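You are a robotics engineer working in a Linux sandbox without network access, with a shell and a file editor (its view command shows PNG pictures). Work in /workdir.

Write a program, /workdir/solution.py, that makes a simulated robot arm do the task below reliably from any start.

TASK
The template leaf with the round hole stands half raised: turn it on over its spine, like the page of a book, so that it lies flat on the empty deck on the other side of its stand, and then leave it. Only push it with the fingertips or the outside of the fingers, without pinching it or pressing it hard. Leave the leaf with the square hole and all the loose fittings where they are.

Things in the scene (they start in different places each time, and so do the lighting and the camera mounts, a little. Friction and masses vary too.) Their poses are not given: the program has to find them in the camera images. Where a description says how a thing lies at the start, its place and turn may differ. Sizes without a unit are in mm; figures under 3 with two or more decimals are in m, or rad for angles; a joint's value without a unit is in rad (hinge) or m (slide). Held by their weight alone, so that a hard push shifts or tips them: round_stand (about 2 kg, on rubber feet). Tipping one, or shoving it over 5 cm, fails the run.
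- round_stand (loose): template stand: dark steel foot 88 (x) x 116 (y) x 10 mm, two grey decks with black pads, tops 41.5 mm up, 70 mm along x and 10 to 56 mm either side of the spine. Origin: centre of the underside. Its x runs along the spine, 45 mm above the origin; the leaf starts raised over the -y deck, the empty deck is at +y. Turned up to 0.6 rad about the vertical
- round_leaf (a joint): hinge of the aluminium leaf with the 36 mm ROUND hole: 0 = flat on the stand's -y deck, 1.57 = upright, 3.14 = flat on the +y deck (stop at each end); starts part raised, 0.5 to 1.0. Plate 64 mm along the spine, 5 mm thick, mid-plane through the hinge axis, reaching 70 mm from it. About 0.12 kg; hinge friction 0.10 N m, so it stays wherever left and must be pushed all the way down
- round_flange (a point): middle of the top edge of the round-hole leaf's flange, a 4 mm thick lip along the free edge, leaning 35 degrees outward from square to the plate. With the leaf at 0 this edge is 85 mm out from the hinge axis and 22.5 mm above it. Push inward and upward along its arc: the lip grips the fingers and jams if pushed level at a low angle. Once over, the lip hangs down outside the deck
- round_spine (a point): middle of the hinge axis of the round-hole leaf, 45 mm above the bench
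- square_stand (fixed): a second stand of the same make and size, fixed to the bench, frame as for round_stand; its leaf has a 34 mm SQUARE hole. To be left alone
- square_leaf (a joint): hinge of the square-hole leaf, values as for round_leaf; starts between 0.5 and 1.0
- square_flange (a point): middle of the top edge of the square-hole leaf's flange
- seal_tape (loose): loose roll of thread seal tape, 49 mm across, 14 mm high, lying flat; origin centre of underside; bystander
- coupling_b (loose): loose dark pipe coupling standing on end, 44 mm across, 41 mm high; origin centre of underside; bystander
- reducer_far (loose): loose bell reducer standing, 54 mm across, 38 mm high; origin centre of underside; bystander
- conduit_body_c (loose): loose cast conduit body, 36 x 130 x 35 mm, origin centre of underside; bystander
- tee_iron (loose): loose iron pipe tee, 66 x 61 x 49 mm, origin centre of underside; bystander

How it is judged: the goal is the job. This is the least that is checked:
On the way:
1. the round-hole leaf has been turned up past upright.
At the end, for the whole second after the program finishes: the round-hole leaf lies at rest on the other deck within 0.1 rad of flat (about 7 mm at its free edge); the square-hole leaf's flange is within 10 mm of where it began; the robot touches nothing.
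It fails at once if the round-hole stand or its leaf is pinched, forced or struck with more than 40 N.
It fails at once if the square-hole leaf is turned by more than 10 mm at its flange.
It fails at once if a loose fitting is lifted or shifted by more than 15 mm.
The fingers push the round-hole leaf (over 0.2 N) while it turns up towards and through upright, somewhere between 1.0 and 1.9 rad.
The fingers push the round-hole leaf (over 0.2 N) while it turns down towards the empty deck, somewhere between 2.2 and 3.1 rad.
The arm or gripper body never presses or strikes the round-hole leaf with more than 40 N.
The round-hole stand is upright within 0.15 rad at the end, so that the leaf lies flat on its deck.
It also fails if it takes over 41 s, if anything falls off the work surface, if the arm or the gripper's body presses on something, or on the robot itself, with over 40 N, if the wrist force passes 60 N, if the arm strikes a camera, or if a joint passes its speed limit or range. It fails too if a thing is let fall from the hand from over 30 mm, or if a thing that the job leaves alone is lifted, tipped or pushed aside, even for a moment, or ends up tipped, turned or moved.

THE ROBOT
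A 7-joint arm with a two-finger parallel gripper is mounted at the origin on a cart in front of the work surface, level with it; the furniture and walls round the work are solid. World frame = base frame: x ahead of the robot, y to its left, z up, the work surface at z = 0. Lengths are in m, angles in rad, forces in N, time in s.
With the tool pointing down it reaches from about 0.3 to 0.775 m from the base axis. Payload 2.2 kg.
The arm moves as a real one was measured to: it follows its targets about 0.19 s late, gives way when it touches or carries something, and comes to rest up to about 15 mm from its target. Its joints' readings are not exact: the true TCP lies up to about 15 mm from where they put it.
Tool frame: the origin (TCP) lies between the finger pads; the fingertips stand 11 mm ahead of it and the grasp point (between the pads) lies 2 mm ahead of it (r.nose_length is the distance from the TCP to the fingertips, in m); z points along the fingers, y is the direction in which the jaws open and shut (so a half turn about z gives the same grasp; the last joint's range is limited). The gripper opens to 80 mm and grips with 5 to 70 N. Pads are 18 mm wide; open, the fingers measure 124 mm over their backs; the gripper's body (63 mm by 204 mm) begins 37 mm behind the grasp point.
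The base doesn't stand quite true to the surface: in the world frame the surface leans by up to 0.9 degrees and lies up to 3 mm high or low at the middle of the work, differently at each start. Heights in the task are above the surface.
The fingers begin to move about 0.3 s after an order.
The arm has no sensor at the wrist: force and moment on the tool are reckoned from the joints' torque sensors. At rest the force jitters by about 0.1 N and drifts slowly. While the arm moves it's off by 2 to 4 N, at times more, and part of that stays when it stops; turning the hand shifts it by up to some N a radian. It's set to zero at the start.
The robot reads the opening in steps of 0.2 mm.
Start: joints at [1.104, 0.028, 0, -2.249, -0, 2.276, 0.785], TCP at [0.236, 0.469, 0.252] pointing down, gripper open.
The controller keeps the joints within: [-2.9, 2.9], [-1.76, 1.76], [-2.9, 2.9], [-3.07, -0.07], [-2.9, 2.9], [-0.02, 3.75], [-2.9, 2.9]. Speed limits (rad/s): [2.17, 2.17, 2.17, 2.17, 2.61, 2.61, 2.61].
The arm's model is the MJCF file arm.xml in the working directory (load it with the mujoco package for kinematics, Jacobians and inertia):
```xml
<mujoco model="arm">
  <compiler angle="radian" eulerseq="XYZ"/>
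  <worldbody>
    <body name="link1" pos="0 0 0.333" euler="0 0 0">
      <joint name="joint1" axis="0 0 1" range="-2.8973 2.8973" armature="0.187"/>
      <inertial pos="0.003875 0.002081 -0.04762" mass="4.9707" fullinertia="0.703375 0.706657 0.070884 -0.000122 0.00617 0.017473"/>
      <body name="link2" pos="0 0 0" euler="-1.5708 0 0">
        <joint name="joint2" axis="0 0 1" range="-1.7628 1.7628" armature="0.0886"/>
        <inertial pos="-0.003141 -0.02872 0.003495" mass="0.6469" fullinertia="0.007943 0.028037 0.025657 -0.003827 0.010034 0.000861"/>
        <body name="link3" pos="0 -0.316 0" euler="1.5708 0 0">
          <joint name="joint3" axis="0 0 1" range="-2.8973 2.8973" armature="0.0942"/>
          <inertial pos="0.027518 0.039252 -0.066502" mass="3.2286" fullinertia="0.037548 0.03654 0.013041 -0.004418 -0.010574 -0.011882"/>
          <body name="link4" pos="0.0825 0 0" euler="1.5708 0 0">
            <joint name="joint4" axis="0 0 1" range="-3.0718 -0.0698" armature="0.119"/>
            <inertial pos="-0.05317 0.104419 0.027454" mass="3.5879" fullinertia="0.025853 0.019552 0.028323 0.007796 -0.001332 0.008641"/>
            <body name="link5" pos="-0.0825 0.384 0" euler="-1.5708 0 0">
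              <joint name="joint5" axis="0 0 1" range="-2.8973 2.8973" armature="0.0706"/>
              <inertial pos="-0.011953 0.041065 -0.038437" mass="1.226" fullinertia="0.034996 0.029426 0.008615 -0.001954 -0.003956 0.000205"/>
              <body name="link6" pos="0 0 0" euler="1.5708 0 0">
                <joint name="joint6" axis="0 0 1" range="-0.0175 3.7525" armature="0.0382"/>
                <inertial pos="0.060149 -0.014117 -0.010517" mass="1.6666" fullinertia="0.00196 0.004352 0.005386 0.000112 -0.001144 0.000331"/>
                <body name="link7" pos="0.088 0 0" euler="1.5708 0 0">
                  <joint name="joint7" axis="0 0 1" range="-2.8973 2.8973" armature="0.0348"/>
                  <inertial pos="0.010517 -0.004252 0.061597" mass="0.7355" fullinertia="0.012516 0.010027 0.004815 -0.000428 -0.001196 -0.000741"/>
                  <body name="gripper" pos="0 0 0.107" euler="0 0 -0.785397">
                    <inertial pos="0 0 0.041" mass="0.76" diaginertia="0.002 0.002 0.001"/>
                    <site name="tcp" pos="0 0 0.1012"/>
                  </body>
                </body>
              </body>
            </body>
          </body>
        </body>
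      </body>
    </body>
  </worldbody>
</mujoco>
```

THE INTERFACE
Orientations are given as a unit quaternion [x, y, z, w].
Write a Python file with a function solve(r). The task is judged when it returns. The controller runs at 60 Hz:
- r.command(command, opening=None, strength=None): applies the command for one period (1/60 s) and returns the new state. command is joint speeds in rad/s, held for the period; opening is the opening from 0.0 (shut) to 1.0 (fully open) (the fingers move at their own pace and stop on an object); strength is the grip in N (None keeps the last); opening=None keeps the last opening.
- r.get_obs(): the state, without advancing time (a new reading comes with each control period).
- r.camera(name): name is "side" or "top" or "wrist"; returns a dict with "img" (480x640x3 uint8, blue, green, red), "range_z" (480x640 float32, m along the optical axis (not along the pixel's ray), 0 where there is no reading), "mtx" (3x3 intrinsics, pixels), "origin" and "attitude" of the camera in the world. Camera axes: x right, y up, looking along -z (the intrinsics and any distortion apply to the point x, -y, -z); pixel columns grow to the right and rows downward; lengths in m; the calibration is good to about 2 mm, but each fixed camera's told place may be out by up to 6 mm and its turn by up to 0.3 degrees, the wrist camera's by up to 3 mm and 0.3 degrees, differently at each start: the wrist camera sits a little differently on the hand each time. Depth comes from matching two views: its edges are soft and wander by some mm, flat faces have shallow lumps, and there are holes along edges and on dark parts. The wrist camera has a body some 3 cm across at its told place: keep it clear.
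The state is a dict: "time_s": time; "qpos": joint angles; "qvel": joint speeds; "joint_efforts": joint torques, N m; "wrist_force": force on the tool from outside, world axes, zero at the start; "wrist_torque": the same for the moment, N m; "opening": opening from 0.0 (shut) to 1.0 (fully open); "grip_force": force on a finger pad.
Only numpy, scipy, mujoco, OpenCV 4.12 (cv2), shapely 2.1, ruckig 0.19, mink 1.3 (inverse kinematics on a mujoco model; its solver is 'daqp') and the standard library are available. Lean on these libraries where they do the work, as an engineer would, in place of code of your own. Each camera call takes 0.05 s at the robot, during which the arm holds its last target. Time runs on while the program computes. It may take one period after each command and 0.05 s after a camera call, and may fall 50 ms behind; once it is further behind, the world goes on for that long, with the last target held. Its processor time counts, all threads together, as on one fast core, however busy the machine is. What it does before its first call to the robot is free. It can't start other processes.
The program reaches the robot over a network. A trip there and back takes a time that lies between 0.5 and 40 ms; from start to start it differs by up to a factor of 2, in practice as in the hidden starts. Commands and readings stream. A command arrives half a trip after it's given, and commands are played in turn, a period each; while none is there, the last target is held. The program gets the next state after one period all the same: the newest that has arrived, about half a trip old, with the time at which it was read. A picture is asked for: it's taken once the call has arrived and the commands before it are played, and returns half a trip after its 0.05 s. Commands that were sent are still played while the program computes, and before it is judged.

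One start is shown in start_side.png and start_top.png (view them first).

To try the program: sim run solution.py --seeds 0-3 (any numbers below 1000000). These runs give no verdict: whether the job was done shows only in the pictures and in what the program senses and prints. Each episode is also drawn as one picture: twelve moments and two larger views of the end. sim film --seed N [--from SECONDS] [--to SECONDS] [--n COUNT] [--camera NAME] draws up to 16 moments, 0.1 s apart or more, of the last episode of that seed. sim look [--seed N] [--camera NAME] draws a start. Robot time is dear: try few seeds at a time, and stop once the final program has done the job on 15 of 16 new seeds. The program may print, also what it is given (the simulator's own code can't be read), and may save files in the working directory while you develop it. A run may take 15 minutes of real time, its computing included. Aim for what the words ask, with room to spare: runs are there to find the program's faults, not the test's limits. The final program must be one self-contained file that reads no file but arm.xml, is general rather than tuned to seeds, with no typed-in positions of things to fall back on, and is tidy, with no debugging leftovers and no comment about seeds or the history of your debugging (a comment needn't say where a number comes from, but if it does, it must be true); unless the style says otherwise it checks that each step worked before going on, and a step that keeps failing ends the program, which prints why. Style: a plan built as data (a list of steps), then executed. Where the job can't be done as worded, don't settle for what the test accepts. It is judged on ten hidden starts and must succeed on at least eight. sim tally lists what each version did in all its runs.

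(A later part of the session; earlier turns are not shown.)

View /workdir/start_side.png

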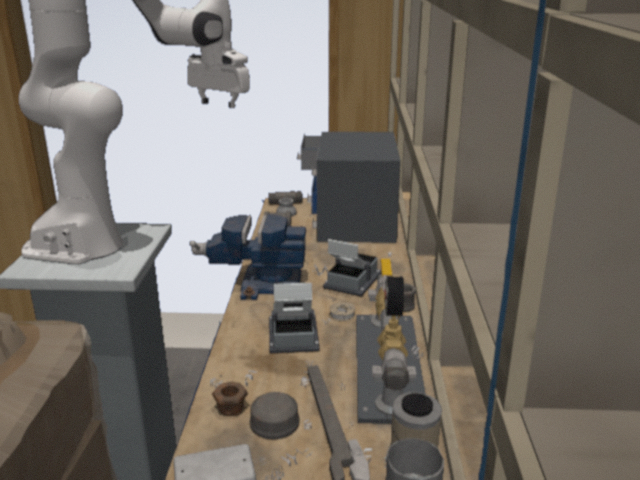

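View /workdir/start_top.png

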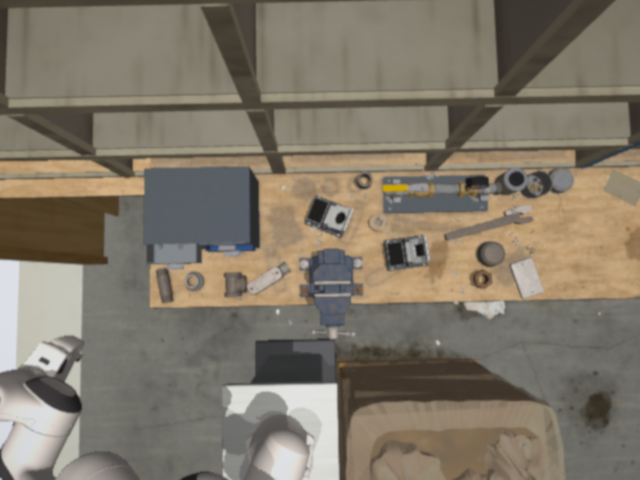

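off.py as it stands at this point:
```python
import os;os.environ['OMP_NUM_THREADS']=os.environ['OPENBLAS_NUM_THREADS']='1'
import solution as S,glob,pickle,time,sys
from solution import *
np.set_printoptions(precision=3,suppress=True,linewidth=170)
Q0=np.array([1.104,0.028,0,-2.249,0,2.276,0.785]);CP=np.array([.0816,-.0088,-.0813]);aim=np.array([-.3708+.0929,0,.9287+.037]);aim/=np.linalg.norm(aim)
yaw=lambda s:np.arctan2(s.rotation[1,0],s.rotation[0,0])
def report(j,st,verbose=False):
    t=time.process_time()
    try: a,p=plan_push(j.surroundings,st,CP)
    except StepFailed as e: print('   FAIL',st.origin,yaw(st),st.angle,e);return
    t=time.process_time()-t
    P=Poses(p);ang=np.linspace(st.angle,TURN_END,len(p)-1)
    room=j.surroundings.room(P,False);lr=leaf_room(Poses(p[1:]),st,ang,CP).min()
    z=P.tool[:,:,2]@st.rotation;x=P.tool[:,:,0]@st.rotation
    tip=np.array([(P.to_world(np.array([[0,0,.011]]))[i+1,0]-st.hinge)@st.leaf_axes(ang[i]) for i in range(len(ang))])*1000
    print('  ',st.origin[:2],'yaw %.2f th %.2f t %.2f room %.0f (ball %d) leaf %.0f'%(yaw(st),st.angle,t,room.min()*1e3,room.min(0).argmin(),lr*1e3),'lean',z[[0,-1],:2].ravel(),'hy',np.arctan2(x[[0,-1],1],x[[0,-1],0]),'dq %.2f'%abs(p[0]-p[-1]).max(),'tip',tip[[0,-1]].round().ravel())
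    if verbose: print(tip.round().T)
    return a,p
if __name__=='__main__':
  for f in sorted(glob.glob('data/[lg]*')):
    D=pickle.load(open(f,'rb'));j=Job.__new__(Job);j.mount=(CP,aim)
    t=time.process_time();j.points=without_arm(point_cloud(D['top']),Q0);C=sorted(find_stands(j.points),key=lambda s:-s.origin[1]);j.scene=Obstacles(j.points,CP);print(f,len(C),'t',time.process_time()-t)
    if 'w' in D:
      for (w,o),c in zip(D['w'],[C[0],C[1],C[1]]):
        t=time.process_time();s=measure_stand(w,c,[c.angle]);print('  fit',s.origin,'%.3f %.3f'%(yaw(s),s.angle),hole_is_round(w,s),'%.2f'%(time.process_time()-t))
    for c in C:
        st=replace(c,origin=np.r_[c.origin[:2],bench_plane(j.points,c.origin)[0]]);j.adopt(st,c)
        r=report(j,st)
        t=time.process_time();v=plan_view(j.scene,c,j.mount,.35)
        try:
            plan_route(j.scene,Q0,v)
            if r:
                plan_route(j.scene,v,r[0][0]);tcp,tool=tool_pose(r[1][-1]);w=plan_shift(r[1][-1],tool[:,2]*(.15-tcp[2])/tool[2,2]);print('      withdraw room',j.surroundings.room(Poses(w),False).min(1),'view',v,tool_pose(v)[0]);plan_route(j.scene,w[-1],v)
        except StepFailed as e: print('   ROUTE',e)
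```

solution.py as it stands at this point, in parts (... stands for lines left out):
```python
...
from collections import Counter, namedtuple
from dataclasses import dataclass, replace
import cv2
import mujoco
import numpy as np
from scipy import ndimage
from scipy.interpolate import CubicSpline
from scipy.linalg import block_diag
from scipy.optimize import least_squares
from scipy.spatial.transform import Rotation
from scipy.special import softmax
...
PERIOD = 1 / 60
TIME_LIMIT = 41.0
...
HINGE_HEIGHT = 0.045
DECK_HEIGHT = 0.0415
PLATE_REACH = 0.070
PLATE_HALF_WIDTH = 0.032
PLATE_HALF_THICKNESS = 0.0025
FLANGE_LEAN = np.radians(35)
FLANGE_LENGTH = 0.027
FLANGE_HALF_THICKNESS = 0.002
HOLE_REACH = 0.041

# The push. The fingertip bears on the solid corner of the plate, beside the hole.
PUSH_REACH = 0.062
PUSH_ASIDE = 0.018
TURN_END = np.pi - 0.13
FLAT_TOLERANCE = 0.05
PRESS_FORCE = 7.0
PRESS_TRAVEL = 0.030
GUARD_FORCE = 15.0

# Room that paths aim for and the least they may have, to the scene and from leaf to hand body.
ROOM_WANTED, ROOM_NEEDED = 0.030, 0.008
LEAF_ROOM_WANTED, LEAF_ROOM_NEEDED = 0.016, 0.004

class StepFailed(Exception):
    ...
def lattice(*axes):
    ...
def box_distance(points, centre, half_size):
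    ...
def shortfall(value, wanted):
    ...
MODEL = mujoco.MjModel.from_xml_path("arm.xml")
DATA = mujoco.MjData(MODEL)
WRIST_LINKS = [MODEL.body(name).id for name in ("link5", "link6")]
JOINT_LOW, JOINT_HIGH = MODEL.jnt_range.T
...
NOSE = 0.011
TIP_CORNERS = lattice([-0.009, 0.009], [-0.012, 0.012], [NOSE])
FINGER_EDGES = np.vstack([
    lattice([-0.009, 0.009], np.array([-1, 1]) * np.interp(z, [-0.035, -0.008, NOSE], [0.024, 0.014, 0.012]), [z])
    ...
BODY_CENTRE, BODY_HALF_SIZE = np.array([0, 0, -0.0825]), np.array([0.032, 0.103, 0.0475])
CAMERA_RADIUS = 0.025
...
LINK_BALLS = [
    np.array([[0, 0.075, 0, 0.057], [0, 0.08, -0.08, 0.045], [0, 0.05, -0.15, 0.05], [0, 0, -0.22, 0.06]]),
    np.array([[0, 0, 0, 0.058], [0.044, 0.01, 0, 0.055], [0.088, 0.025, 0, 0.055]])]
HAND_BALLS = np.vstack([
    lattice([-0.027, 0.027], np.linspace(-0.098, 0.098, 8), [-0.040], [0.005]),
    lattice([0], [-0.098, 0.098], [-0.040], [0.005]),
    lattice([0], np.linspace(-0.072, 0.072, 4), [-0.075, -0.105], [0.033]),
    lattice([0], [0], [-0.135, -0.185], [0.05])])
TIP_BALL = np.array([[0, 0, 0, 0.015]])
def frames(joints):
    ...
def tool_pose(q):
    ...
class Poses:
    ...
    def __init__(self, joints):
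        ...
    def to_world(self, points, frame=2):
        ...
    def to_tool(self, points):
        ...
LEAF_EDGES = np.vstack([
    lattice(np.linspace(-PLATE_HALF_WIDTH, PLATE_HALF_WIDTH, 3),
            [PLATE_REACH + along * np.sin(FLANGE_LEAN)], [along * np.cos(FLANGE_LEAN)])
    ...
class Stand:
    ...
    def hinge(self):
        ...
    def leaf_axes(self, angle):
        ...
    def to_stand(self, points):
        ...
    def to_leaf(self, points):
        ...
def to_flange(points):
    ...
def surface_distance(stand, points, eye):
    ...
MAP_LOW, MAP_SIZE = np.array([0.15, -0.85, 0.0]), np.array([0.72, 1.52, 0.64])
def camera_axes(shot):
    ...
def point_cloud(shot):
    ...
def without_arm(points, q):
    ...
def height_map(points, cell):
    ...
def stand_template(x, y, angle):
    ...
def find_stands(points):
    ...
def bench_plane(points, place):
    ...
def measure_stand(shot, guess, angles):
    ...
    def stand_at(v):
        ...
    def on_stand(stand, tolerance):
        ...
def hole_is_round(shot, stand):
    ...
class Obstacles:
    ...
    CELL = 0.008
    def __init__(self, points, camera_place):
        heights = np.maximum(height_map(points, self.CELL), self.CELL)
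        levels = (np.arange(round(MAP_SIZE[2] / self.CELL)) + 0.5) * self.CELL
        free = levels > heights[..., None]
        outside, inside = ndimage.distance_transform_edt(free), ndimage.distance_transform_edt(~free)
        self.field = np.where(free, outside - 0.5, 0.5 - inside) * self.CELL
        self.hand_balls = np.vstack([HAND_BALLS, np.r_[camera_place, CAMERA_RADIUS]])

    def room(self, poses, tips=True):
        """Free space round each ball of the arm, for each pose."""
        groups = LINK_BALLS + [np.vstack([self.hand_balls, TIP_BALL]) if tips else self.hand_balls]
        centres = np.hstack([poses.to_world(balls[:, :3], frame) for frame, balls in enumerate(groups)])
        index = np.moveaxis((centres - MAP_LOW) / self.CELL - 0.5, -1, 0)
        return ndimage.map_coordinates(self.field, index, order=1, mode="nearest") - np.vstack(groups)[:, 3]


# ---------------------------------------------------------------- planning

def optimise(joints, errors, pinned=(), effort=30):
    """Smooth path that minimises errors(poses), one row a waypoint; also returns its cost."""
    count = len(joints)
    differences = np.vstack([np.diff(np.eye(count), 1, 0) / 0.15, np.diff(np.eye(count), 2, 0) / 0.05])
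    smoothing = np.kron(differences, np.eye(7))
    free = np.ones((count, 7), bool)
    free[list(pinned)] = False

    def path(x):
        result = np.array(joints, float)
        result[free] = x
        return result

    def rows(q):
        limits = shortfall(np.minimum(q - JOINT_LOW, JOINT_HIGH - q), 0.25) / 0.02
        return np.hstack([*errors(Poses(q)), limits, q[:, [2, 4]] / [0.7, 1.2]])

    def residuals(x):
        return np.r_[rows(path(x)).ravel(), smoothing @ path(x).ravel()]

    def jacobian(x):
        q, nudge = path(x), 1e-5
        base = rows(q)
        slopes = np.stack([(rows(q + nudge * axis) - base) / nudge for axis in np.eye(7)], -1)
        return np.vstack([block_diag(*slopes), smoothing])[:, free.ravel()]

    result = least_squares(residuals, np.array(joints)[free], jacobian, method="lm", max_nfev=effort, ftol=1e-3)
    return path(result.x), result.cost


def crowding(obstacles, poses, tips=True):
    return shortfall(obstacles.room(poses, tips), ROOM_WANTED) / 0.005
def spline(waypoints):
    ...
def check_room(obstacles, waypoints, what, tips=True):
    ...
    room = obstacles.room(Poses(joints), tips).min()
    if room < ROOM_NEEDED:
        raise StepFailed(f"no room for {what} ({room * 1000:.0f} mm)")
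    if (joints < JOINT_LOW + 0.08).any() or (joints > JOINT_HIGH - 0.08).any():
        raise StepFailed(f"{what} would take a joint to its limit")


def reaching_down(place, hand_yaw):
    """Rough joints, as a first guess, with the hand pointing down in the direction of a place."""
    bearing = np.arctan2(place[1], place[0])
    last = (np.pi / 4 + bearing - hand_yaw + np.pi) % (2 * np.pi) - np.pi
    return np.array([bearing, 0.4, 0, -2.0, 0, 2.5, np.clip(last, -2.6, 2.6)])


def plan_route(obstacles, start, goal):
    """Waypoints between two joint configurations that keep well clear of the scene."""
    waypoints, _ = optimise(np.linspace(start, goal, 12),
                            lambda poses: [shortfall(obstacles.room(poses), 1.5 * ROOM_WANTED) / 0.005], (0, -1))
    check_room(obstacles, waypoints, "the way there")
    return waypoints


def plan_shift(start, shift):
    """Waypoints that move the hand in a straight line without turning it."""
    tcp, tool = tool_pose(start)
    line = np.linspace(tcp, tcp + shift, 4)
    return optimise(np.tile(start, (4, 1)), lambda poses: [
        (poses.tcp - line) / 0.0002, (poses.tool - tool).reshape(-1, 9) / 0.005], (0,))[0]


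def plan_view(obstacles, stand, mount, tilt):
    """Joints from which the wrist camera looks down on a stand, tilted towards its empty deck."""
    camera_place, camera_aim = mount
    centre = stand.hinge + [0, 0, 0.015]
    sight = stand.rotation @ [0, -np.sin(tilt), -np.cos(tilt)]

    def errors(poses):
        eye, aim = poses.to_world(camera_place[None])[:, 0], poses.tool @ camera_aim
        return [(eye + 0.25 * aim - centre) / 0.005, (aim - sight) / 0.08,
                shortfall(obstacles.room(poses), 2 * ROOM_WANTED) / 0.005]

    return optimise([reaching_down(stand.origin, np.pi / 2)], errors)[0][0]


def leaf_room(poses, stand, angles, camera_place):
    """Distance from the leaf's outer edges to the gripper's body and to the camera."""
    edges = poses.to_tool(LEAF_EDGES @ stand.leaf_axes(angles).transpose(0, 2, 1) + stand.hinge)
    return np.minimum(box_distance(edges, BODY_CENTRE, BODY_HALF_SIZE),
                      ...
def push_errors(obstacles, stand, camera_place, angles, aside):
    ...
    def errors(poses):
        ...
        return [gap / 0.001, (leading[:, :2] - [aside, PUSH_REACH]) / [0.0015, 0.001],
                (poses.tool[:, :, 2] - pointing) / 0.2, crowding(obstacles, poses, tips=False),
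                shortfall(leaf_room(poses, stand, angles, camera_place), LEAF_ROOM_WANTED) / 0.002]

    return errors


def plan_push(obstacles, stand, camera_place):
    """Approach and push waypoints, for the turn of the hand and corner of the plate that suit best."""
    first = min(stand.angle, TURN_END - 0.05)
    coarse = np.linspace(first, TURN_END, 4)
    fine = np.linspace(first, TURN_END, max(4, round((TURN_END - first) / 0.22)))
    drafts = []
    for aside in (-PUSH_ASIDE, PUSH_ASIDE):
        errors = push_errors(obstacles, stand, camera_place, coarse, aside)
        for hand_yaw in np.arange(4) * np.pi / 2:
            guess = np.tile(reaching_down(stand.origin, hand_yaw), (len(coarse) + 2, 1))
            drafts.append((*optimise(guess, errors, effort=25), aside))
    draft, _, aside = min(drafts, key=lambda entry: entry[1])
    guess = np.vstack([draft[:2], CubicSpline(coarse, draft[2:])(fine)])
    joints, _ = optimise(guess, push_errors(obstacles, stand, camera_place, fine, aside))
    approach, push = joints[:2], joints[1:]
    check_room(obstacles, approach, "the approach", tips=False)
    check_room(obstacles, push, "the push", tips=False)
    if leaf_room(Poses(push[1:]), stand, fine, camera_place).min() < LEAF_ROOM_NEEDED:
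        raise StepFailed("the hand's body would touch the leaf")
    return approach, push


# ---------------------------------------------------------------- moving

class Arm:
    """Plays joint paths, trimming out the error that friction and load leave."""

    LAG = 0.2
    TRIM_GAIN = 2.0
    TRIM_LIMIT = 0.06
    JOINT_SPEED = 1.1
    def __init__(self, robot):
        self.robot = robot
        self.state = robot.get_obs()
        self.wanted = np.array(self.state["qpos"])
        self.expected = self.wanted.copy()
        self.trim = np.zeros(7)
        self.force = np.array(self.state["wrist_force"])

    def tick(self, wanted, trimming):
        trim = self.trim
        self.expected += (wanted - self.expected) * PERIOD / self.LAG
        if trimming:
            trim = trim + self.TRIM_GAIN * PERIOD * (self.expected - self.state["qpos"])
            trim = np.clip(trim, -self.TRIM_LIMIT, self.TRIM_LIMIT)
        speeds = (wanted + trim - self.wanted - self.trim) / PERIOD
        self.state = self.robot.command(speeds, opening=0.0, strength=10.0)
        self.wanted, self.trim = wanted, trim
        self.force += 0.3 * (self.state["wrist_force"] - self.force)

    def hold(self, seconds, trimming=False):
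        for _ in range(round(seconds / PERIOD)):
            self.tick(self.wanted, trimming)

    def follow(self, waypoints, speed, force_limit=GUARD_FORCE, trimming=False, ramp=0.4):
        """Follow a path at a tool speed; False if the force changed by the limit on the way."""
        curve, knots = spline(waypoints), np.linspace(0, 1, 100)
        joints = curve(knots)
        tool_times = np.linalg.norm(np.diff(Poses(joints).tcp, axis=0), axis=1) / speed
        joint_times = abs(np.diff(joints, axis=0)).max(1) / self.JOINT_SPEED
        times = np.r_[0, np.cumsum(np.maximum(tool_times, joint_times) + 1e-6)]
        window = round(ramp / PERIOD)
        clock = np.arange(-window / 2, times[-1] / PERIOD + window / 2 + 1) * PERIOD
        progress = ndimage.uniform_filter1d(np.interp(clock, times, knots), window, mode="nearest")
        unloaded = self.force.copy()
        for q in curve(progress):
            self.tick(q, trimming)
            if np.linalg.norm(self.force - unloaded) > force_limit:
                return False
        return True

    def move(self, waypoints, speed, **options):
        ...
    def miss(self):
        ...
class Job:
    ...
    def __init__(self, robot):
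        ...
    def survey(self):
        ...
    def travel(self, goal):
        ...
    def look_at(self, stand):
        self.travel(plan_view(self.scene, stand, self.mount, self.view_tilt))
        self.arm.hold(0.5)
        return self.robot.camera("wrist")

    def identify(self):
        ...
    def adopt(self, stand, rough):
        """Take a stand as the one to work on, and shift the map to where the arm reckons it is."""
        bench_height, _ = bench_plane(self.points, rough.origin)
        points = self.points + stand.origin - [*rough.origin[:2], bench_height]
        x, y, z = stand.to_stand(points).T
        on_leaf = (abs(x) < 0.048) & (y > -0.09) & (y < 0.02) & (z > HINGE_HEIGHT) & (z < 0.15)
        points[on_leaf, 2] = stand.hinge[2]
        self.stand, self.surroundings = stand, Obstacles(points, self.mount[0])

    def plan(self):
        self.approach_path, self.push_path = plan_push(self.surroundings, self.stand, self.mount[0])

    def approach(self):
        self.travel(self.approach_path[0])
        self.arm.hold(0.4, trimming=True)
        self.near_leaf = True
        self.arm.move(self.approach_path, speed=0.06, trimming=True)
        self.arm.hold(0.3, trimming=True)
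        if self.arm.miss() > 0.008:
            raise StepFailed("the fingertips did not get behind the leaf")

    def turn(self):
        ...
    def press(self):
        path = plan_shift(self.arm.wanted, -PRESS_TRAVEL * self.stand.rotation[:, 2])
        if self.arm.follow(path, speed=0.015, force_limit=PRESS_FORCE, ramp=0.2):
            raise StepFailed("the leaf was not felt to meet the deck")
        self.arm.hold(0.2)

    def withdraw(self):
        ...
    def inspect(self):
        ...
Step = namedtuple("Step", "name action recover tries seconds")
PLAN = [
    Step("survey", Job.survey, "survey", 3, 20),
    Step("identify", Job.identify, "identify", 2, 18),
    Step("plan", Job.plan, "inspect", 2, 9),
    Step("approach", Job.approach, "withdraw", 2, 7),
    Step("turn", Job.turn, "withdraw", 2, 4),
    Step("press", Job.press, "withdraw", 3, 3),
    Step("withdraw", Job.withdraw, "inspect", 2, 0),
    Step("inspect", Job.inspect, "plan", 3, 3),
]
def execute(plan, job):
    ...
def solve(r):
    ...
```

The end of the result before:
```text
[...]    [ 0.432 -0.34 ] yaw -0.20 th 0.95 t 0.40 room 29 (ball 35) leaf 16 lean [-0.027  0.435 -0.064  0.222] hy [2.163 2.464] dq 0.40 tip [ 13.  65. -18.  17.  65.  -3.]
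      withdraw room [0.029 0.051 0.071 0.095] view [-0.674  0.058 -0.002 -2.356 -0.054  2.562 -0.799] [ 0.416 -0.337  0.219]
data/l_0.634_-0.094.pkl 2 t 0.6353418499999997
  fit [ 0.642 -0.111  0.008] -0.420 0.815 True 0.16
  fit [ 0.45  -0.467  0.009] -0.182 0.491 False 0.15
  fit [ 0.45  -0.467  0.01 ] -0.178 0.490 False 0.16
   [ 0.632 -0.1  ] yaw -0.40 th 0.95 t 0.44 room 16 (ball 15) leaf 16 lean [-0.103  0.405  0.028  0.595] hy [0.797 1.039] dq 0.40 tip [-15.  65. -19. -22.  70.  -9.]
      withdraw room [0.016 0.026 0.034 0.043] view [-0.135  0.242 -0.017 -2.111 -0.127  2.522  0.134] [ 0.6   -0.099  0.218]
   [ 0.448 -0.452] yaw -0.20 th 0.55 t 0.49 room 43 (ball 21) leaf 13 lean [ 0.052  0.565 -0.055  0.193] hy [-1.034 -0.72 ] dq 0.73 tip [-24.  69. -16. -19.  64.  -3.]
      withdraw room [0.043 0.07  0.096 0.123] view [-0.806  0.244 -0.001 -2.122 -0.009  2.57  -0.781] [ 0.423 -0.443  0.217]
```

```bash
cd /workdir; cat > tail.py <<'E'

import pickle
_solve=solve
def solve(r):
    np.set_printoptions(precision=3,suppress=True,linewidth=170)
    D={'shots':[],'log':[]};cur=[''];J=[None]
    class W:
        def get_obs(s): return r.get_obs()
        def camera(s,n):
            c=r.camera(n);D['shots'].append((n,c));return c
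        def command(s,*a,**k):
            o=r.command(*a,**k);D['log'].append((cur[0],o['time_s'],J[0].arm.wanted,o['qpos'],o['wrist_force'],J[0].arm.expected.copy()));return o
    def wrap(st):
        def f(job):
            J[0]=job;cur[0]=st.name;n=len(D['log'])
            try: st.action(job)
            finally:
                L=D['log'][n:];m=''
                if L:
                    F=np.array([l[4] for l in L]);m='dF %.1f miss %.1f'%(np.linalg.norm(F-F[0],axis=1).max(),job.arm.miss()*1e3)
                if st.name in('identify','inspect') and job.stand: m+=' stand %s yaw %.3f th %.3f'%(job.stand.origin,np.arctan2(job.stand.rotation[1,0],job.stand.rotation[0,0]),job.stand.angle);D.setdefault('st',job.stand)
                if st.name=='plan' and job.push_path is not None:
                    P=Poses(job.push_path);m+=' room %.0f lean %s'%(job.surroundings.room(P,False).min()*1e3,(P.tool[:,:,2]@job.stand.rotation)[[0,-1],:2].ravel())
                if st.name in('turn','press'):
                    P=Poses([job.arm.state['qpos']]);c=job.stand.to_stand(P.to_world(TIP_CORNERS)[0]);m+=' lowcorner %s'%(c[c[:,2].argmin()]*1e3).round(1)
                print('%-9s %.1f'%(st.name,r.get_obs()['time_s']),m)
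        return st._replace(action=f)
    PLAN[:]=[wrap(s) for s in PLAN]
    try:_solve(W())
    finally:
        n='data/r_%.3f_%.3f.pkl'%tuple(J[0].candidates[0].origin[:2]);D['st']=D.get('st') and vars(D['st']);pickle.dump(D,open(n,'wb'));print(n)
E
cat solution.py tail.py > dbg.py; sim run dbg.py --seeds 0,3 || sim run dbg.py --seeds 2-3
```

```text
seed 0: ran (23.27 s, 1.62 s of it while the program computed)
  peaks (forces smoothed over 0.04 s; joint_speed as a share of its limit): {'wrist_N': 7.59, 'joint_speed': 0.48}
  printed:
    survey    0.8 
    identify  7.7 dF 6.9 miss 4.0 stand [ 0.502 -0.408  0.008] yaw 0.723 th 0.973
    plan      8.1  room 32 lean [ 0.015  0.325 -0.019  0.282]
    approach  11.9 dF 5.3 miss 2.4
    turn      16.8 dF 4.4 miss 1.4 lowcorner [-31.1  56.1  55.1]
    press     19.0 dF 7.6 miss 20.4 lowcorner [-30.9  59.4  44.7]
    Step 'press' failed (the leaf was not felt to meet the deck); going on with 'withdraw'.
    withdraw  20.4 dF 9.6 miss 9.9
    inspect   22.0 dF 5.0 miss 5.9 stand [ 0.502 -0.409  0.008] yaw 0.724 th 3.140
    Done: the round-hole leaf lies at 3.14 rad.
    data/r_0.628_-0.148.pkl
seed 3: ran (27.75 s, 1.56 s of it while the program computed)
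  peaks (forces smoothed over 0.04 s; joint_speed as a share of its limit): {'wrist_N': 4.94, 'joint_speed': 0.43}
  printed:
    survey    0.7 
    identify  6.8 dF 4.4 miss 4.1 stand [ 0.439 -0.42   0.003] yaw 0.040 th 0.976
    plan      7.1  room 38 lean [ 0.019  0.398 -0.057  0.214]
    approach  13.5 dF 5.4 miss 1.6
    turn      18.5 dF 5.9 miss 0.9 lowcorner [13.6 50.8 54.3]
    press     20.4 dF 7.6 miss 14.7 lowcorner [12.6 53.2 45.4]
    withdraw  21.7 dF 8.8 miss 10.9
    inspect   26.4 dF 3.7 miss 8.0 stand [ 0.44  -0.421  0.003] yaw 0.035 th 3.143
    Done: the round-hole leaf lies at 3.14 rad.
    data/r_0.644_-0.080.pkl
seed 0 drawn, picture: /workdir/pics/film_10_0.png
seed 3 drawn, picture: /workdir/pics/film_10_3.png
2 run
```

```bash
cd /workdir; sim film --seed 0 --from 11 --to 20 --n 16 --camera wrist; sim film --seed 3 --from 7 --to 26 --n 16 --camera side; cat > lg.py <<'E'
import sys,pickle
from solution import *
np.set_printoptions(precision=1,suppress=True,linewidth=170)
D=pickle.load(open(sys.argv[1],'rb'));st=Stand(**D['st'])
for l in [l for l in D['log'] if l[0] in('turn','press')][::10]:
    P=Poses([l[5],l[3]]);t=st.to_stand(P.to_world(np.array([[0,0,.011]]))[:,0])*1e3
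    print(l[0],'%.2f'%l[1],t[1],t[1]-t[0],l[4]@st.rotation)
E
python lg.py data/r_0.628_-0.148.pkl
```

View /workdir/pics/film_10_0.png

```text
picture: /workdir/pics/part_0_0.png
picture: /workdir/pics/part_1_3.png
turn 11.90 [-19.  -65.2  88.8] [-0.1 -0.2 -3.1] [-4.3  1.7  0.9]
turn 12.07 [-19.  -65.7  88.8] [-0.  -1.2 -2.5] [-4.4  1.6  0.5]
turn 12.23 [-19.  -65.4  89. ] [-0.1 -2.6 -1.5] [-4.3  1.7  0.7]
turn 12.40 [-19.  -62.6  88.3] [-0.1 -3.3 -1.4] [-5.3  2.5  1. ]
turn 12.57 [-18.9 -57.2  87.3] [ 0.  -2.7 -2.3] [-3.9  1.4  0.9]
turn 12.73 [-18.8 -50.9  88.3] [ 0.2 -1.6 -2.5] [-4.6  1.7  0.6]
turn 12.90 [-18.4 -44.7  91.5] [ 0.6 -0.5 -1.4] [-5.2 -0.  -0.6]
turn 13.07 [-18.5 -40.4  94.5] [ 0.5 -1.3 -1. ] [-4.2 -1.3  0.3]
turn 13.23 [-18.6 -34.9  97.8] [ 0.5 -0.9 -0.4] [-5.5 -0.8 -0.3]
turn 13.40 [-18.6 -28.7 100.6] [ 0.5 -0.2  0.2] [-7.4  1.   0. ]
turn 13.57 [-18.6 -22.6 102.7] [0.6 0.4 0.8] [-6.8  1.1  0.3]
turn 13.73 [-18.6 -16.6 104.1] [0.7 0.7 1.2] [-5.7 -1.2 -0. ]
turn 13.90 [-18.5 -10.6 105. ] [0.8 1.  1.5] [-5.6  1.1  1.7]
turn 14.07 [-18.6  -4.5 105.3] [0.8 1.2 1.8] [-6.   1.2  1.9]
turn 14.23 [-18.6   1.5 105. ] [0.8 1.5 2. ] [-6.5  1.3  2.9]
turn 14.40 [-18.5   7.5 104.2] [1.  1.8 2.3] [-6.3 -0.6  3.2]
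turn 14.57 [-18.5  13.4 102.8] [1.  2.2 2.4] [-6.9  0.3  3.3]
turn 14.73 [-18.5  19.1 100.5] [1.  2.5 2.1] [-5.6  0.9  2.6]
turn 14.90 [-18.4  24.6  97.3] [1.  2.7 1.3] [-5.   0.2  3.3]
turn 15.07 [-18.4  29.8  93.6] [1.  2.9 0.5] [-5.5  1.3  4.1]
turn 15.23 [-18.4  34.6  89.8] [ 1.   2.9 -0.1] [-5.6  1.1  4.1]
turn 15.40 [-18.5  38.8  85.6] [ 0.7  2.5 -0.9] [-5.8  1.3  2.7]
turn 15.57 [-18.4  42.9  81.4] [ 0.8  2.2 -1.3] [-5.7  0.5  2.4]
turn 15.73 [-18.3  46.5  77.3] [ 0.8  1.4 -1.6] [-2.7 -0.2  2.3]
turn 15.90 [-18.1  49.7  73.1] [ 0.9  0.3 -1.9] [-3.9  1.6  1.7]
turn 16.07 [-18.4  52.9  68.8] [ 0.5 -0.6 -2. ] [-4.   1.2  1.8]
turn 16.23 [-19.1  56.6  64.9] [-0.2 -0.8 -1.5] [-4.6  1.   2.7]
turn 16.40 [-19.6  60.5  61.2] [-0.9 -0.2 -1.3] [-6.4  1.1  2.2]
turn 16.57 [-19.9  63.5  58.5] [-1.2  0.6 -1.2] [-4.3  0.3  1.5]
turn 16.73 [-19.8  65.4  57.6] [-1.1  1.3 -0.7] [-4.9  1.2  1.2]
press 16.90 [-19.8  65.9  57.8] [-1.1  1.4  0.1] [-4.9  0.9  0.8]
press 17.07 [-19.8  66.   57.7] [-1.1  1.3  1.1] [-5.   0.6  0.9]
press 17.23 [-19.7  66.1  57.4] [-1.1  1.3  2.7] [-5.2  0.4  1.1]
press 17.40 [-19.7  66.4  56.7] [-1.1  1.6  4.2] [-5.5 -0.1  0.8]
press 17.57 [-19.7  67.1  55.7] [-1.1  2.3  5.6] [-6.5 -0.3 -0.2]
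press 17.73 [-19.8  67.8  54.7] [-1.1  3.   7.1] [-6.6  0.6 -0.2]
press 17.90 [-19.7  68.4  53.6] [-1.1  3.6  8.4] [-6.   1.1 -0.1]
press 18.07 [-19.7  68.7  51.8] [-1.1  3.9  9.1] [-5.   0.8  1.7]
press 18.23 [-19.7  69.   49.2] [-1.   4.2  9. ] [-6.1  0.7  1.4]
press 18.40 [-19.6  69.   47.6] [-1.   4.2  9.9] [-6.4  0.1  4.6]
press 18.57 [-19.6  69.   47.6] [-0.9  4.2 12.4] [-6.4  0.2  4.8]
press 18.73 [-19.6  69.   47.5] [-1.   4.2 14.8] [-6.6  0.8  5.9]
press 18.90 [-19.6  68.9  47.3] [-0.9  4.1 17.1] [-6.6  0.7  7.1]
```

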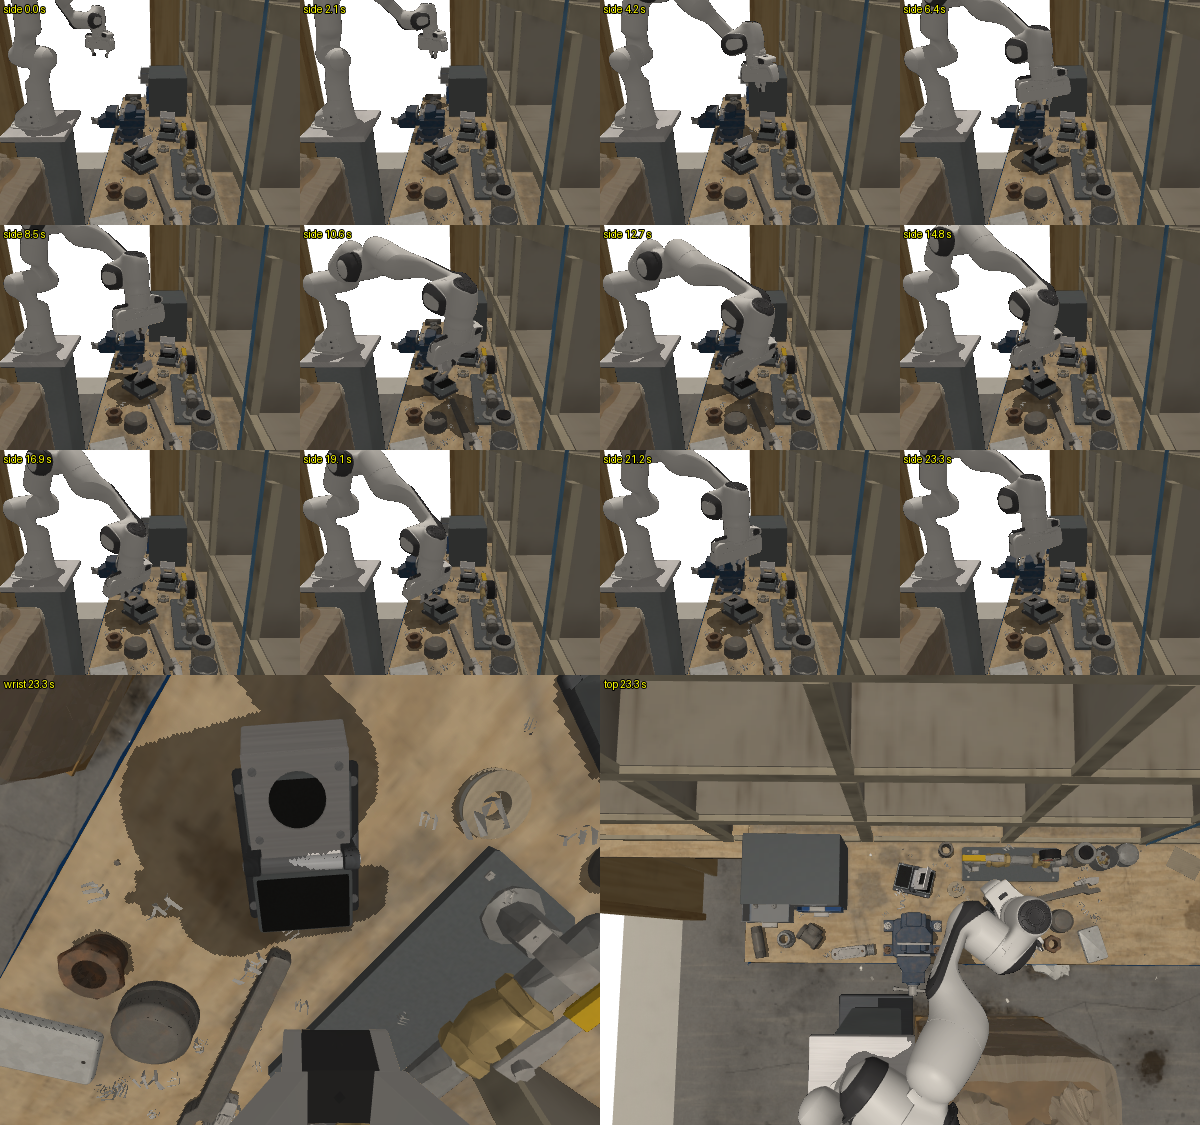

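View /workdir/pics/part_0_0.png

View /workdir/pics/part_1_3.png

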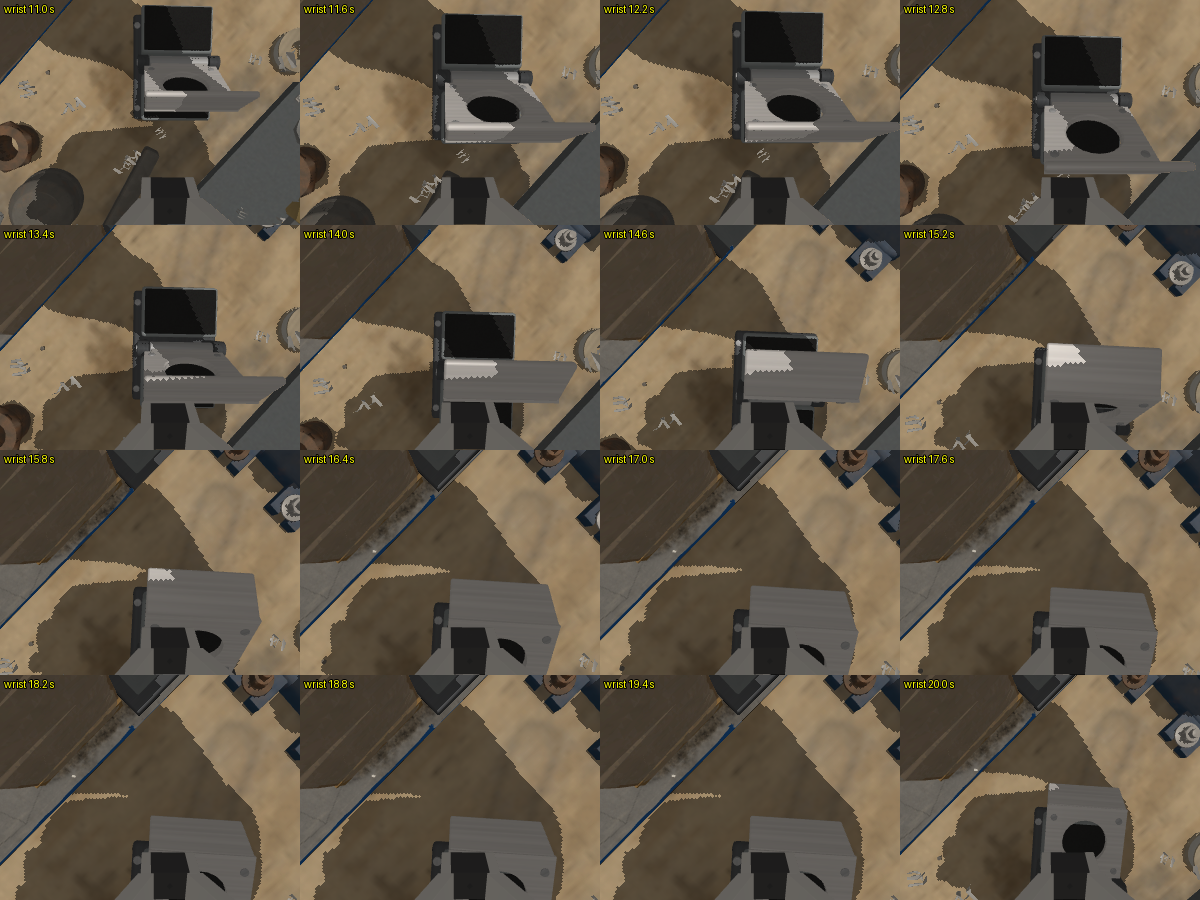

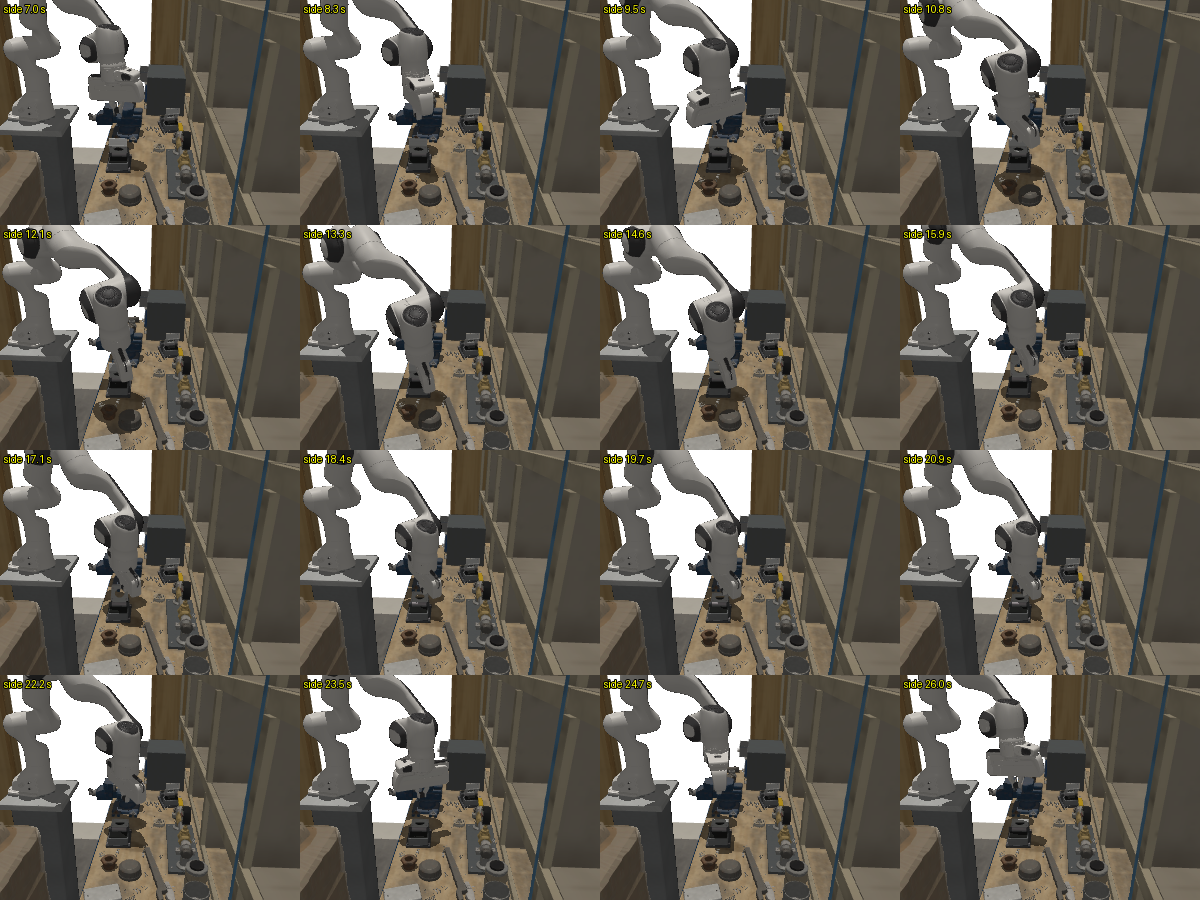

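```bash
cd /workdir; python - <<'E'
s=open('solution.py').read()
def rep(a,b):
    global s
    assert s.count(a)==1,a
    s=s.replace(a,b)
rep("PRESS_FORCE = 7.0\nPRESS_TRAVEL = 0.030","PRESS_FORCE = 7.0\nPRESS_TRAVEL = 0.035")
rep('''        self.hand_balls = np.vstack([HAND_BALLS, np.r_[camera_place, CAMERA_RADIUS]])
''','''        self.hand_balls = np.vstack([HAND_BALLS, np.r_[camera_place, CAMERA_RADIUS]])
        self.shift = np.zeros(3)
''')
rep("(centres - MAP_LOW) /","(centres - self.shift - MAP_LOW) /")
rep('''        points = self.points + stand.origin - [*rough.origin[:2], bench_height]
''','''        self.scene.shift = stand.origin - [*rough.origin[:2], bench_height]
        points = self.points + self.scene.shift
''')
rep(s[s.index("def reaching_down"):s.index("def plan_route")],'''def first_guesses(place):
    """Rough joints with the hand pointing down in the direction of a place, turned four ways."""
    bearing = np.arctan2(place[1], place[0])
    return [np.array([bearing, 0.4, 0, -2.0, 0, 2.5, turn]) for turn in (-2.3, -0.8, 0.8, 2.3)]


def detour_cost(start, goal):
    return abs(goal - start).max() ** 2


''')
rep("def plan_view(obstacles, stand, mount, tilt):","def plan_view(obstacles, stand, mount, tilt, start):")
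rep('''    return optimise([reaching_down(stand.origin, np.pi / 2)], errors)[0][0]
''','''    views = [optimise([guess], errors) for guess in first_guesses(stand.origin)]
    return min(views, key=lambda view: view[1] + detour_cost(start, view[0][0]))[0][0]
''')
rep("def plan_push(obstacles, stand, camera_place):","def plan_push(obstacles, stand, camera_place, start):")
rep('''        for hand_yaw in np.arange(4) * np.pi / 2:
            guess = np.tile(reaching_down(stand.origin, hand_yaw), (len(coarse) + 2, 1))
            drafts.append((*optimise(guess, errors, effort=25), aside))
    draft, _, aside = min(drafts, key=lambda entry: entry[1])
''','''        for guess in first_guesses(stand.origin):
            draft, cost = optimise(np.tile(guess, (len(coarse) + 2, 1)), errors)
            drafts.append((cost + detour_cost(start, draft[0]), draft, aside))
    _, draft, aside = min(drafts, key=lambda entry: entry[0])
''')
rep("pinned=(), effort=30):","pinned=()):");rep("max_nfev=effort","max_nfev=40")
rep("self.mount, self.view_tilt))","self.mount, self.view_tilt, self.arm.wanted))")
rep("plan_push(self.surroundings, self.stand, self.mount[0])","plan_push(self.surroundings, self.stand, self.mount[0], self.arm.wanted)")
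rep("def tick(self, wanted, trimming):","def tick(self, wanted, trimming=True):")
rep("def hold(self, seconds, trimming=False)","def hold(self, seconds, trimming=True)")
rep("force_limit=GUARD_FORCE, trimming=False, ramp","force_limit=GUARD_FORCE, ramp")
rep("self.tick(q, trimming)","self.tick(q)")
s=s.replace(", trimming=True)\n        ",")\n        ")
rep("        self.arm.hold(0.5)\n","        self.arm.hold(0.3)\n        self.arm.hold(0.3, trimming=False)\n")
rep("the deck\")\n        self.arm.hold(0.2)","the deck\")\n        self.arm.hold(0.1, trimming=False)")
rep("JOINT_SPEED = 1.1","JOINT_SPEED = 1.2")
open('solution.py','w').write(s)
o=open('off.py').read().replace("plan_push(j.surroundings,st,CP)","plan_push(j.surroundings,st,CP,plan_view(j.scene,st,j.mount,.35,Q0))").replace("j.mount,.35)\n","j.mount,.35,Q0)\n")
open('off.py','w').write(o)
E
grep -n trimming solution.py
cat > stress.py <<'E'
from off import *
D=pickle.load(open('data/g0_3178.pkl','rb'));pts=without_arm(point_cloud(D['top']),Q0)
C=sorted(find_stands(pts),key=lambda s:-s.origin[1])
pts[np.linalg.norm(pts[:,:2]-C[0].origin[:2],axis=1)<.095,2]=0
rng=np.random.default_rng(int(sys.argv[1]))
for k in range(10):
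    j=Job.__new__(Job);j.mount=(CP,aim)
    st=Stand(np.r_[rng.choice([.585,.62,.65]),rng.choice([-.06,-.1,-.15,-.2]),0],Rotation.from_euler('z',rng.choice([-.65,-.3,.3,.65])).as_matrix(),rng.choice([.5,.5,1.]))
    lf=lattice(np.linspace(-.032,.032,20),np.linspace(0,.07,30),[0.]);fl=lf[:,[0]]*[1,0,0]+[0,.07,0]+lf[:,[1]]/.07*[0,.015,.0225]
    j.points=np.vstack([pts,np.vstack([lf,fl])@st.leaf_axes(st.angle).T+st.hinge,lattice(np.linspace(-.036,.036,20),np.linspace(-.056,.056,30),[.042])@st.rotation.T+st.origin])
    j.scene=Obstacles(j.points,CP);j.adopt(st,st);r=report(j,st)
    v=plan_view(j.scene,st,j.mount,.35,Q0)
    try:
        plan_route(j.scene,Q0,v)
        if r:
            rt=plan_route(j.scene,v,r[0][0]);tcp,tool=tool_pose(r[1][-1]);w=plan_shift(r[1][-1],tool[:,2]*(.15-tcp[2])/tool[2,2]);print('        route %.3f withdraw %.3f'%(j.scene.room(Poses(rt)).min(),j.surroundings.room(Poses(w),False).min()));plan_route(j.scene,w[-1],plan_view(j.scene,st,j.mount,.35,w[-1]))
    except StepFailed as e: print('   ROUTE',e)
E
for i in 1 2 3 4; do python stress.py $i > s$i.txt 2>&1 & done; wait; cat s?.txt
```

```text
494:    """Plays joint paths, trimming out the error that friction and load leave."""
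509:    def tick(self, wanted, trimming=True):
512:        if trimming:
520:    def hold(self, seconds, trimming=True):
522:            self.tick(self.wanted, trimming)
586:        self.arm.hold(0.3, trimming=False)
636:        self.arm.hold(0.1, trimming=False)
   [ 0.62 -0.15] yaw 0.65 th 1.00 t 0.65 room 19 (ball 9) leaf 13 lean [ 0.327  0.235 -0.215  0.24 ] hy [2.034 2.508] dq 0.49 tip [-24.  65. -18. -23.  64.  -5.]
        route 0.028 withdraw 0.003
   ROUTE no room for the way there (3 mm)
   [ 0.585 -0.06 ] yaw 0.65 th 1.00 t 0.43 room 19 (ball 35) leaf 15 lean [0.202 0.368 0.39  0.277] hy [-0.005  0.002] dq 0.50 tip [-20.  64. -17. -13.  68.  -8.]
        route 0.027 withdraw 0.019
   [ 0.585 -0.1  ] yaw 0.65 th 0.50 t 0.70 room 22 (ball 35) leaf 10 lean [ 0.221  0.449 -0.219 -0.118] hy [ 2.167 -2.822] dq 1.27 tip [-23.  71. -17. -21.  54.  -7.]
        route 0.025 withdraw 0.021
   [ 0.585 -0.2  ] yaw -0.30 th 0.50 t 0.53 room 28 (ball 14) leaf 13 lean [-0.032  0.598 -0.05   0.176] hy [0.356 0.54 ] dq 0.46 tip [-20.  70. -17. -20.  64.  -3.]
        route 0.028 withdraw 0.032
   [ 0.62 -0.15] yaw -0.65 th 0.50 t 0.70 room 29 (ball 35) leaf 12 lean [-0.126  0.608  0.091  0.184] hy [ 2.716 -2.509] dq 0.68 tip [ 19.  70. -18.  20.  63.  -3.]
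        route 0.045 withdraw 0.029
   FAIL [ 0.65 -0.2   0.  ] 0.6499999999999999 0.5 no room for the approach (-3 mm)
   FAIL [ 0.65 -0.1   0.  ] -0.30000000000000004 1.0 no room for the push (7 mm)
   [ 0.585 -0.1  ] yaw -0.65 th 0.50 t 0.77 room 20 (ball 35) leaf 10 lean [-0.423  0.449 -0.11   0.554] hy [0.335 0.993] dq 0.84 tip [ 23.  70. -16.  13.  71.  -9.]
        route 0.032 withdraw 0.024
   [ 0.65 -0.06] yaw -0.30 th 0.50 t 0.51 room 12 (ball 32) leaf 13 lean [-0.012  0.607  0.442  0.606] hy [ 0.078 -0.967] dq 0.98 tip [-19.  69. -15. -14.  68. -14.]
        route 0.043 withdraw 0.008
   FAIL [ 0.65 -0.06  0.  ] 0.30000000000000004 0.5 no room for the push (8 mm)
   [ 0.65 -0.1 ] yaw -0.65 th 0.50 t 0.70 room 12 (ball 15) leaf 13 lean [-0.101  0.5    0.508  0.632] hy [0.442 1.017] dq 1.58 tip [ 17.  71. -17.  26.  62. -12.]
        route 0.045 withdraw 0.012
   [ 0.62 -0.2 ] yaw -0.30 th 0.50 t 0.53 room 25 (ball 35) leaf 11 lean [0.115 0.48  0.207 0.178] hy [-0.625 -0.25 ] dq 0.49 tip [-20.  71. -17. -13.  65.  -5.]
        route 0.031 withdraw 0.025
   [ 0.62 -0.15] yaw 0.65 th 1.00 t 0.64 room 19 (ball 9) leaf 13 lean [ 0.327  0.235 -0.215  0.24 ] hy [2.034 2.508] dq 0.49 tip [-24.  65. -18. -23.  64.  -5.]
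        route 0.028 withdraw 0.003
   ROUTE no room for the way there (3 mm)
   [ 0.65 -0.06] yaw 0.65 th 0.50 t 0.57 room 12 (ball 26) leaf 9 lean [0.418 0.125 0.297 0.675] hy [2.228 2.031] dq 0.59 tip [-26.  73. -16. -10.  70. -13.]
        route 0.012 withdraw 0.005
   ROUTE no room for the way there (5 mm)
   [ 0.62 -0.1 ] yaw -0.65 th 0.50 t 0.79 room 19 (ball 22) leaf 10 lean [-0.343  0.485 -0.129  0.431] hy [ 3.085 -2.519] dq 0.47 tip [ 23.  70. -16.  15.  70.  -8.]
        route 0.045 withdraw 0.019
   [ 0.585 -0.15 ] yaw -0.30 th 0.50 t 0.54 room 25 (ball 35) leaf 13 lean [-0.008  0.562  0.249  0.186] hy [-0.779 -0.037] dq 0.74 tip [ 14.  70. -17.  23.  65.  -5.]
        route 0.046 withdraw 0.025
   [ 0.65 -0.1 ] yaw 0.30 th 1.00 t 0.60 room 15 (ball 15) leaf 14 lean [0.269 0.348 0.078 0.557] hy [2.452 2.394] dq 0.27 tip [-18.  65. -19. -15.  72. -10.]
        route 0.029 withdraw 0.015
   [ 0.65 -0.1 ] yaw -0.65 th 0.50 t 0.69 room 12 (ball 15) leaf 13 lean [-0.101  0.5    0.508  0.632] hy [0.442 1.017] dq 1.58 tip [ 17.  71. -17.  26.  62. -12.]
        route 0.045 withdraw 0.012
   [ 0.65 -0.2 ] yaw 0.65 th 1.00 t 0.68 room 24 (ball 8) leaf 11 lean [ 0.126 -0.102 -0.074  0.219] hy [2.478 2.487] dq 0.29 tip [-20.  74. -15. -20.  65.  -4.]
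        route 0.030 withdraw 0.012
   [ 0.62 -0.1 ] yaw -0.65 th 0.50 t 0.77 room 19 (ball 22) leaf 10 lean [-0.343  0.485 -0.129  0.431] hy [ 3.085 -2.519] dq 0.47 tip [ 23.  70. -16.  15.  70.  -8.]
        route 0.045 withdraw 0.019
   FAIL [ 0.65 -0.06  0.  ] -0.6499999999999999 0.5 no room for the push (8 mm)
   [ 0.585 -0.2  ] yaw 0.65 th 0.50 t 0.66 room 10 (ball 18) leaf 10 lean [ 0.518  0.29  -0.176  0.573] hy [2.008 2.253] dq 0.52 tip [-25.  71. -17. -17.  69.  -9.]
        route 0.040 withdraw -0.026
   ROUTE no room for the way there (-26 mm)
   [ 0.585 -0.06 ] yaw -0.30 th 0.50 t 0.78 room 20 (ball 21) leaf 10 lean [-0.236  0.44   0.28   0.447] hy [-2.451 -1.164] dq 1.21 tip [ 22.  73. -16.  24.  69. -10.]
        route 0.028 withdraw 0.020
   [ 0.62 -0.1 ] yaw -0.30 th 0.50 t 0.57 room 20 (ball 22) leaf 12 lean [-0.054  0.512 -0.011  0.553] hy [0.007 1.267] dq 1.15 tip [-17.  70. -14. -22.  70.  -8.]
        route 0.045 withdraw 0.020
   [ 0.65 -0.15] yaw -0.65 th 0.50 t 0.55 room 26 (ball 22) leaf 12 lean [-0.097  0.561  0.369  0.509] hy [0.461 0.889] dq 0.93 tip [-18.  71. -17. -12.  66.  -8.]
        route 0.051 withdraw 0.026
   [ 0.62 -0.1 ] yaw 0.65 th 0.50 t 0.64 room 15 (ball 14) leaf 9 lean [ 0.473  0.267 -0.006  0.51 ] hy [2.007 2.565] dq 0.33 tip [-25.  71. -16. -17.  71.  -9.]
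        route 0.026 withdraw 0.002
   ROUTE no room for the way there (2 mm)
   [ 0.62 -0.1 ] yaw 0.30 th 0.50 t 0.68 room 19 (ball 7) leaf 11 lean [0.131 0.479 0.156 0.386] hy [2.454 0.669] dq 1.68 tip [-20.  72. -17. -16.  69.  -6.]
        route 0.029 withdraw 0.025
   [ 0.585 -0.15 ] yaw 0.65 th 1.00 t 0.53 room 24 (ball 14) leaf 14 lean [ 0.246  0.318 -0.243  0.235] hy [2.126 2.588] dq 0.42 tip [ 13.  65. -18.  12.  63.  -5.]
        route 0.026 withdraw 0.004
   ROUTE no room for the way there (4 mm)
   [ 0.65 -0.1 ] yaw -0.30 th 0.50 t 0.59 room 9 (ball 15) leaf 12 lean [0.005 0.515 0.444 0.423] hy [ 0.053 -0.843] dq 0.89 tip [-19.  70. -15. -12.  68. -10.]
        route 0.040 withdraw 0.005
   ROUTE no room for the way there (4 mm)
   [ 0.62 -0.15] yaw 0.65 th 0.50 t 0.57 room 12 (ball 14) leaf 10 lean [ 0.559  0.144 -0.215  0.24 ] hy [1.7   2.514] dq 0.78 tip [-28.  70. -16. -23.  64.  -5.]
        route 0.023 withdraw 0.003
   ROUTE no room for the way there (3 mm)
   FAIL [ 0.65 -0.2   0.  ] 0.6499999999999999 0.5 no room for the approach (-3 mm)
   FAIL [ 0.65 -0.2   0.  ] 0.6499999999999999 0.5 no room for the approach (-3 mm)
   [ 0.62 -0.15] yaw -0.30 th 0.50 t 0.49 room 27 (ball 22) leaf 14 lean [ 0.008  0.637 -0.032  0.202] hy [2.465 3.087] dq 0.48 tip [-20.  69. -18. -19.  65.  -3.]
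        route 0.045 withdraw 0.027
   [ 0.62 -0.2 ] yaw 0.30 th 0.50 t 0.71 room 17 (ball 12) leaf 9 lean [ 0.501  0.345 -0.187  0.247] hy [2.211 2.484] dq 0.67 tip [-23.  70. -18. -23.  64.  -5.]
        route 0.039 withdraw 0.008
   [ 0.65 -0.2 ] yaw -0.65 th 0.50 t 0.64 room 23 (ball 7) leaf 12 lean [-0.073  0.581  0.15   0.155] hy [ 3.056 -2.515] dq 0.55 tip [-16.  70. -15. -14.  61.  -4.]
        route 0.033 withdraw 0.028
   [ 0.62 -0.2 ] yaw -0.65 th 0.50 t 0.47 room 24 (ball 35) leaf 14 lean [-0.022  0.633  0.323  0.243] hy [-0.587 -0.036] dq 0.75 tip [-19.  70. -17. -13.  67.  -7.]
        route 0.034 withdraw 0.024
   FAIL [ 0.65 -0.1   0.  ] -0.6499999999999999 1.0 no room for the push (7 mm)
   FAIL [ 0.65 -0.2   0.  ] 0.6499999999999999 0.5 no room for the approach (-3 mm)
   [ 0.65 -0.2 ] yaw 0.30 th 1.00 t 0.65 room 22 (ball 19) leaf 12 lean [0.507 0.203 0.239 0.064] hy [-1.026 -0.889] dq 0.40 tip [-23.  65. -19. -11.  62.  -6.]
        route 0.037 withdraw 0.026
   [ 0.62 -0.06] yaw -0.30 th 0.50 t 0.56 room 17 (ball 22) leaf 11 lean [-0.197  0.538  0.087  0.807] hy [0.401 1.775] dq 1.66 tip [-18.  71. -17. -14.  68. -11.]
        route 0.041 withdraw -0.001
   ROUTE no room for the way there (0 mm)
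```

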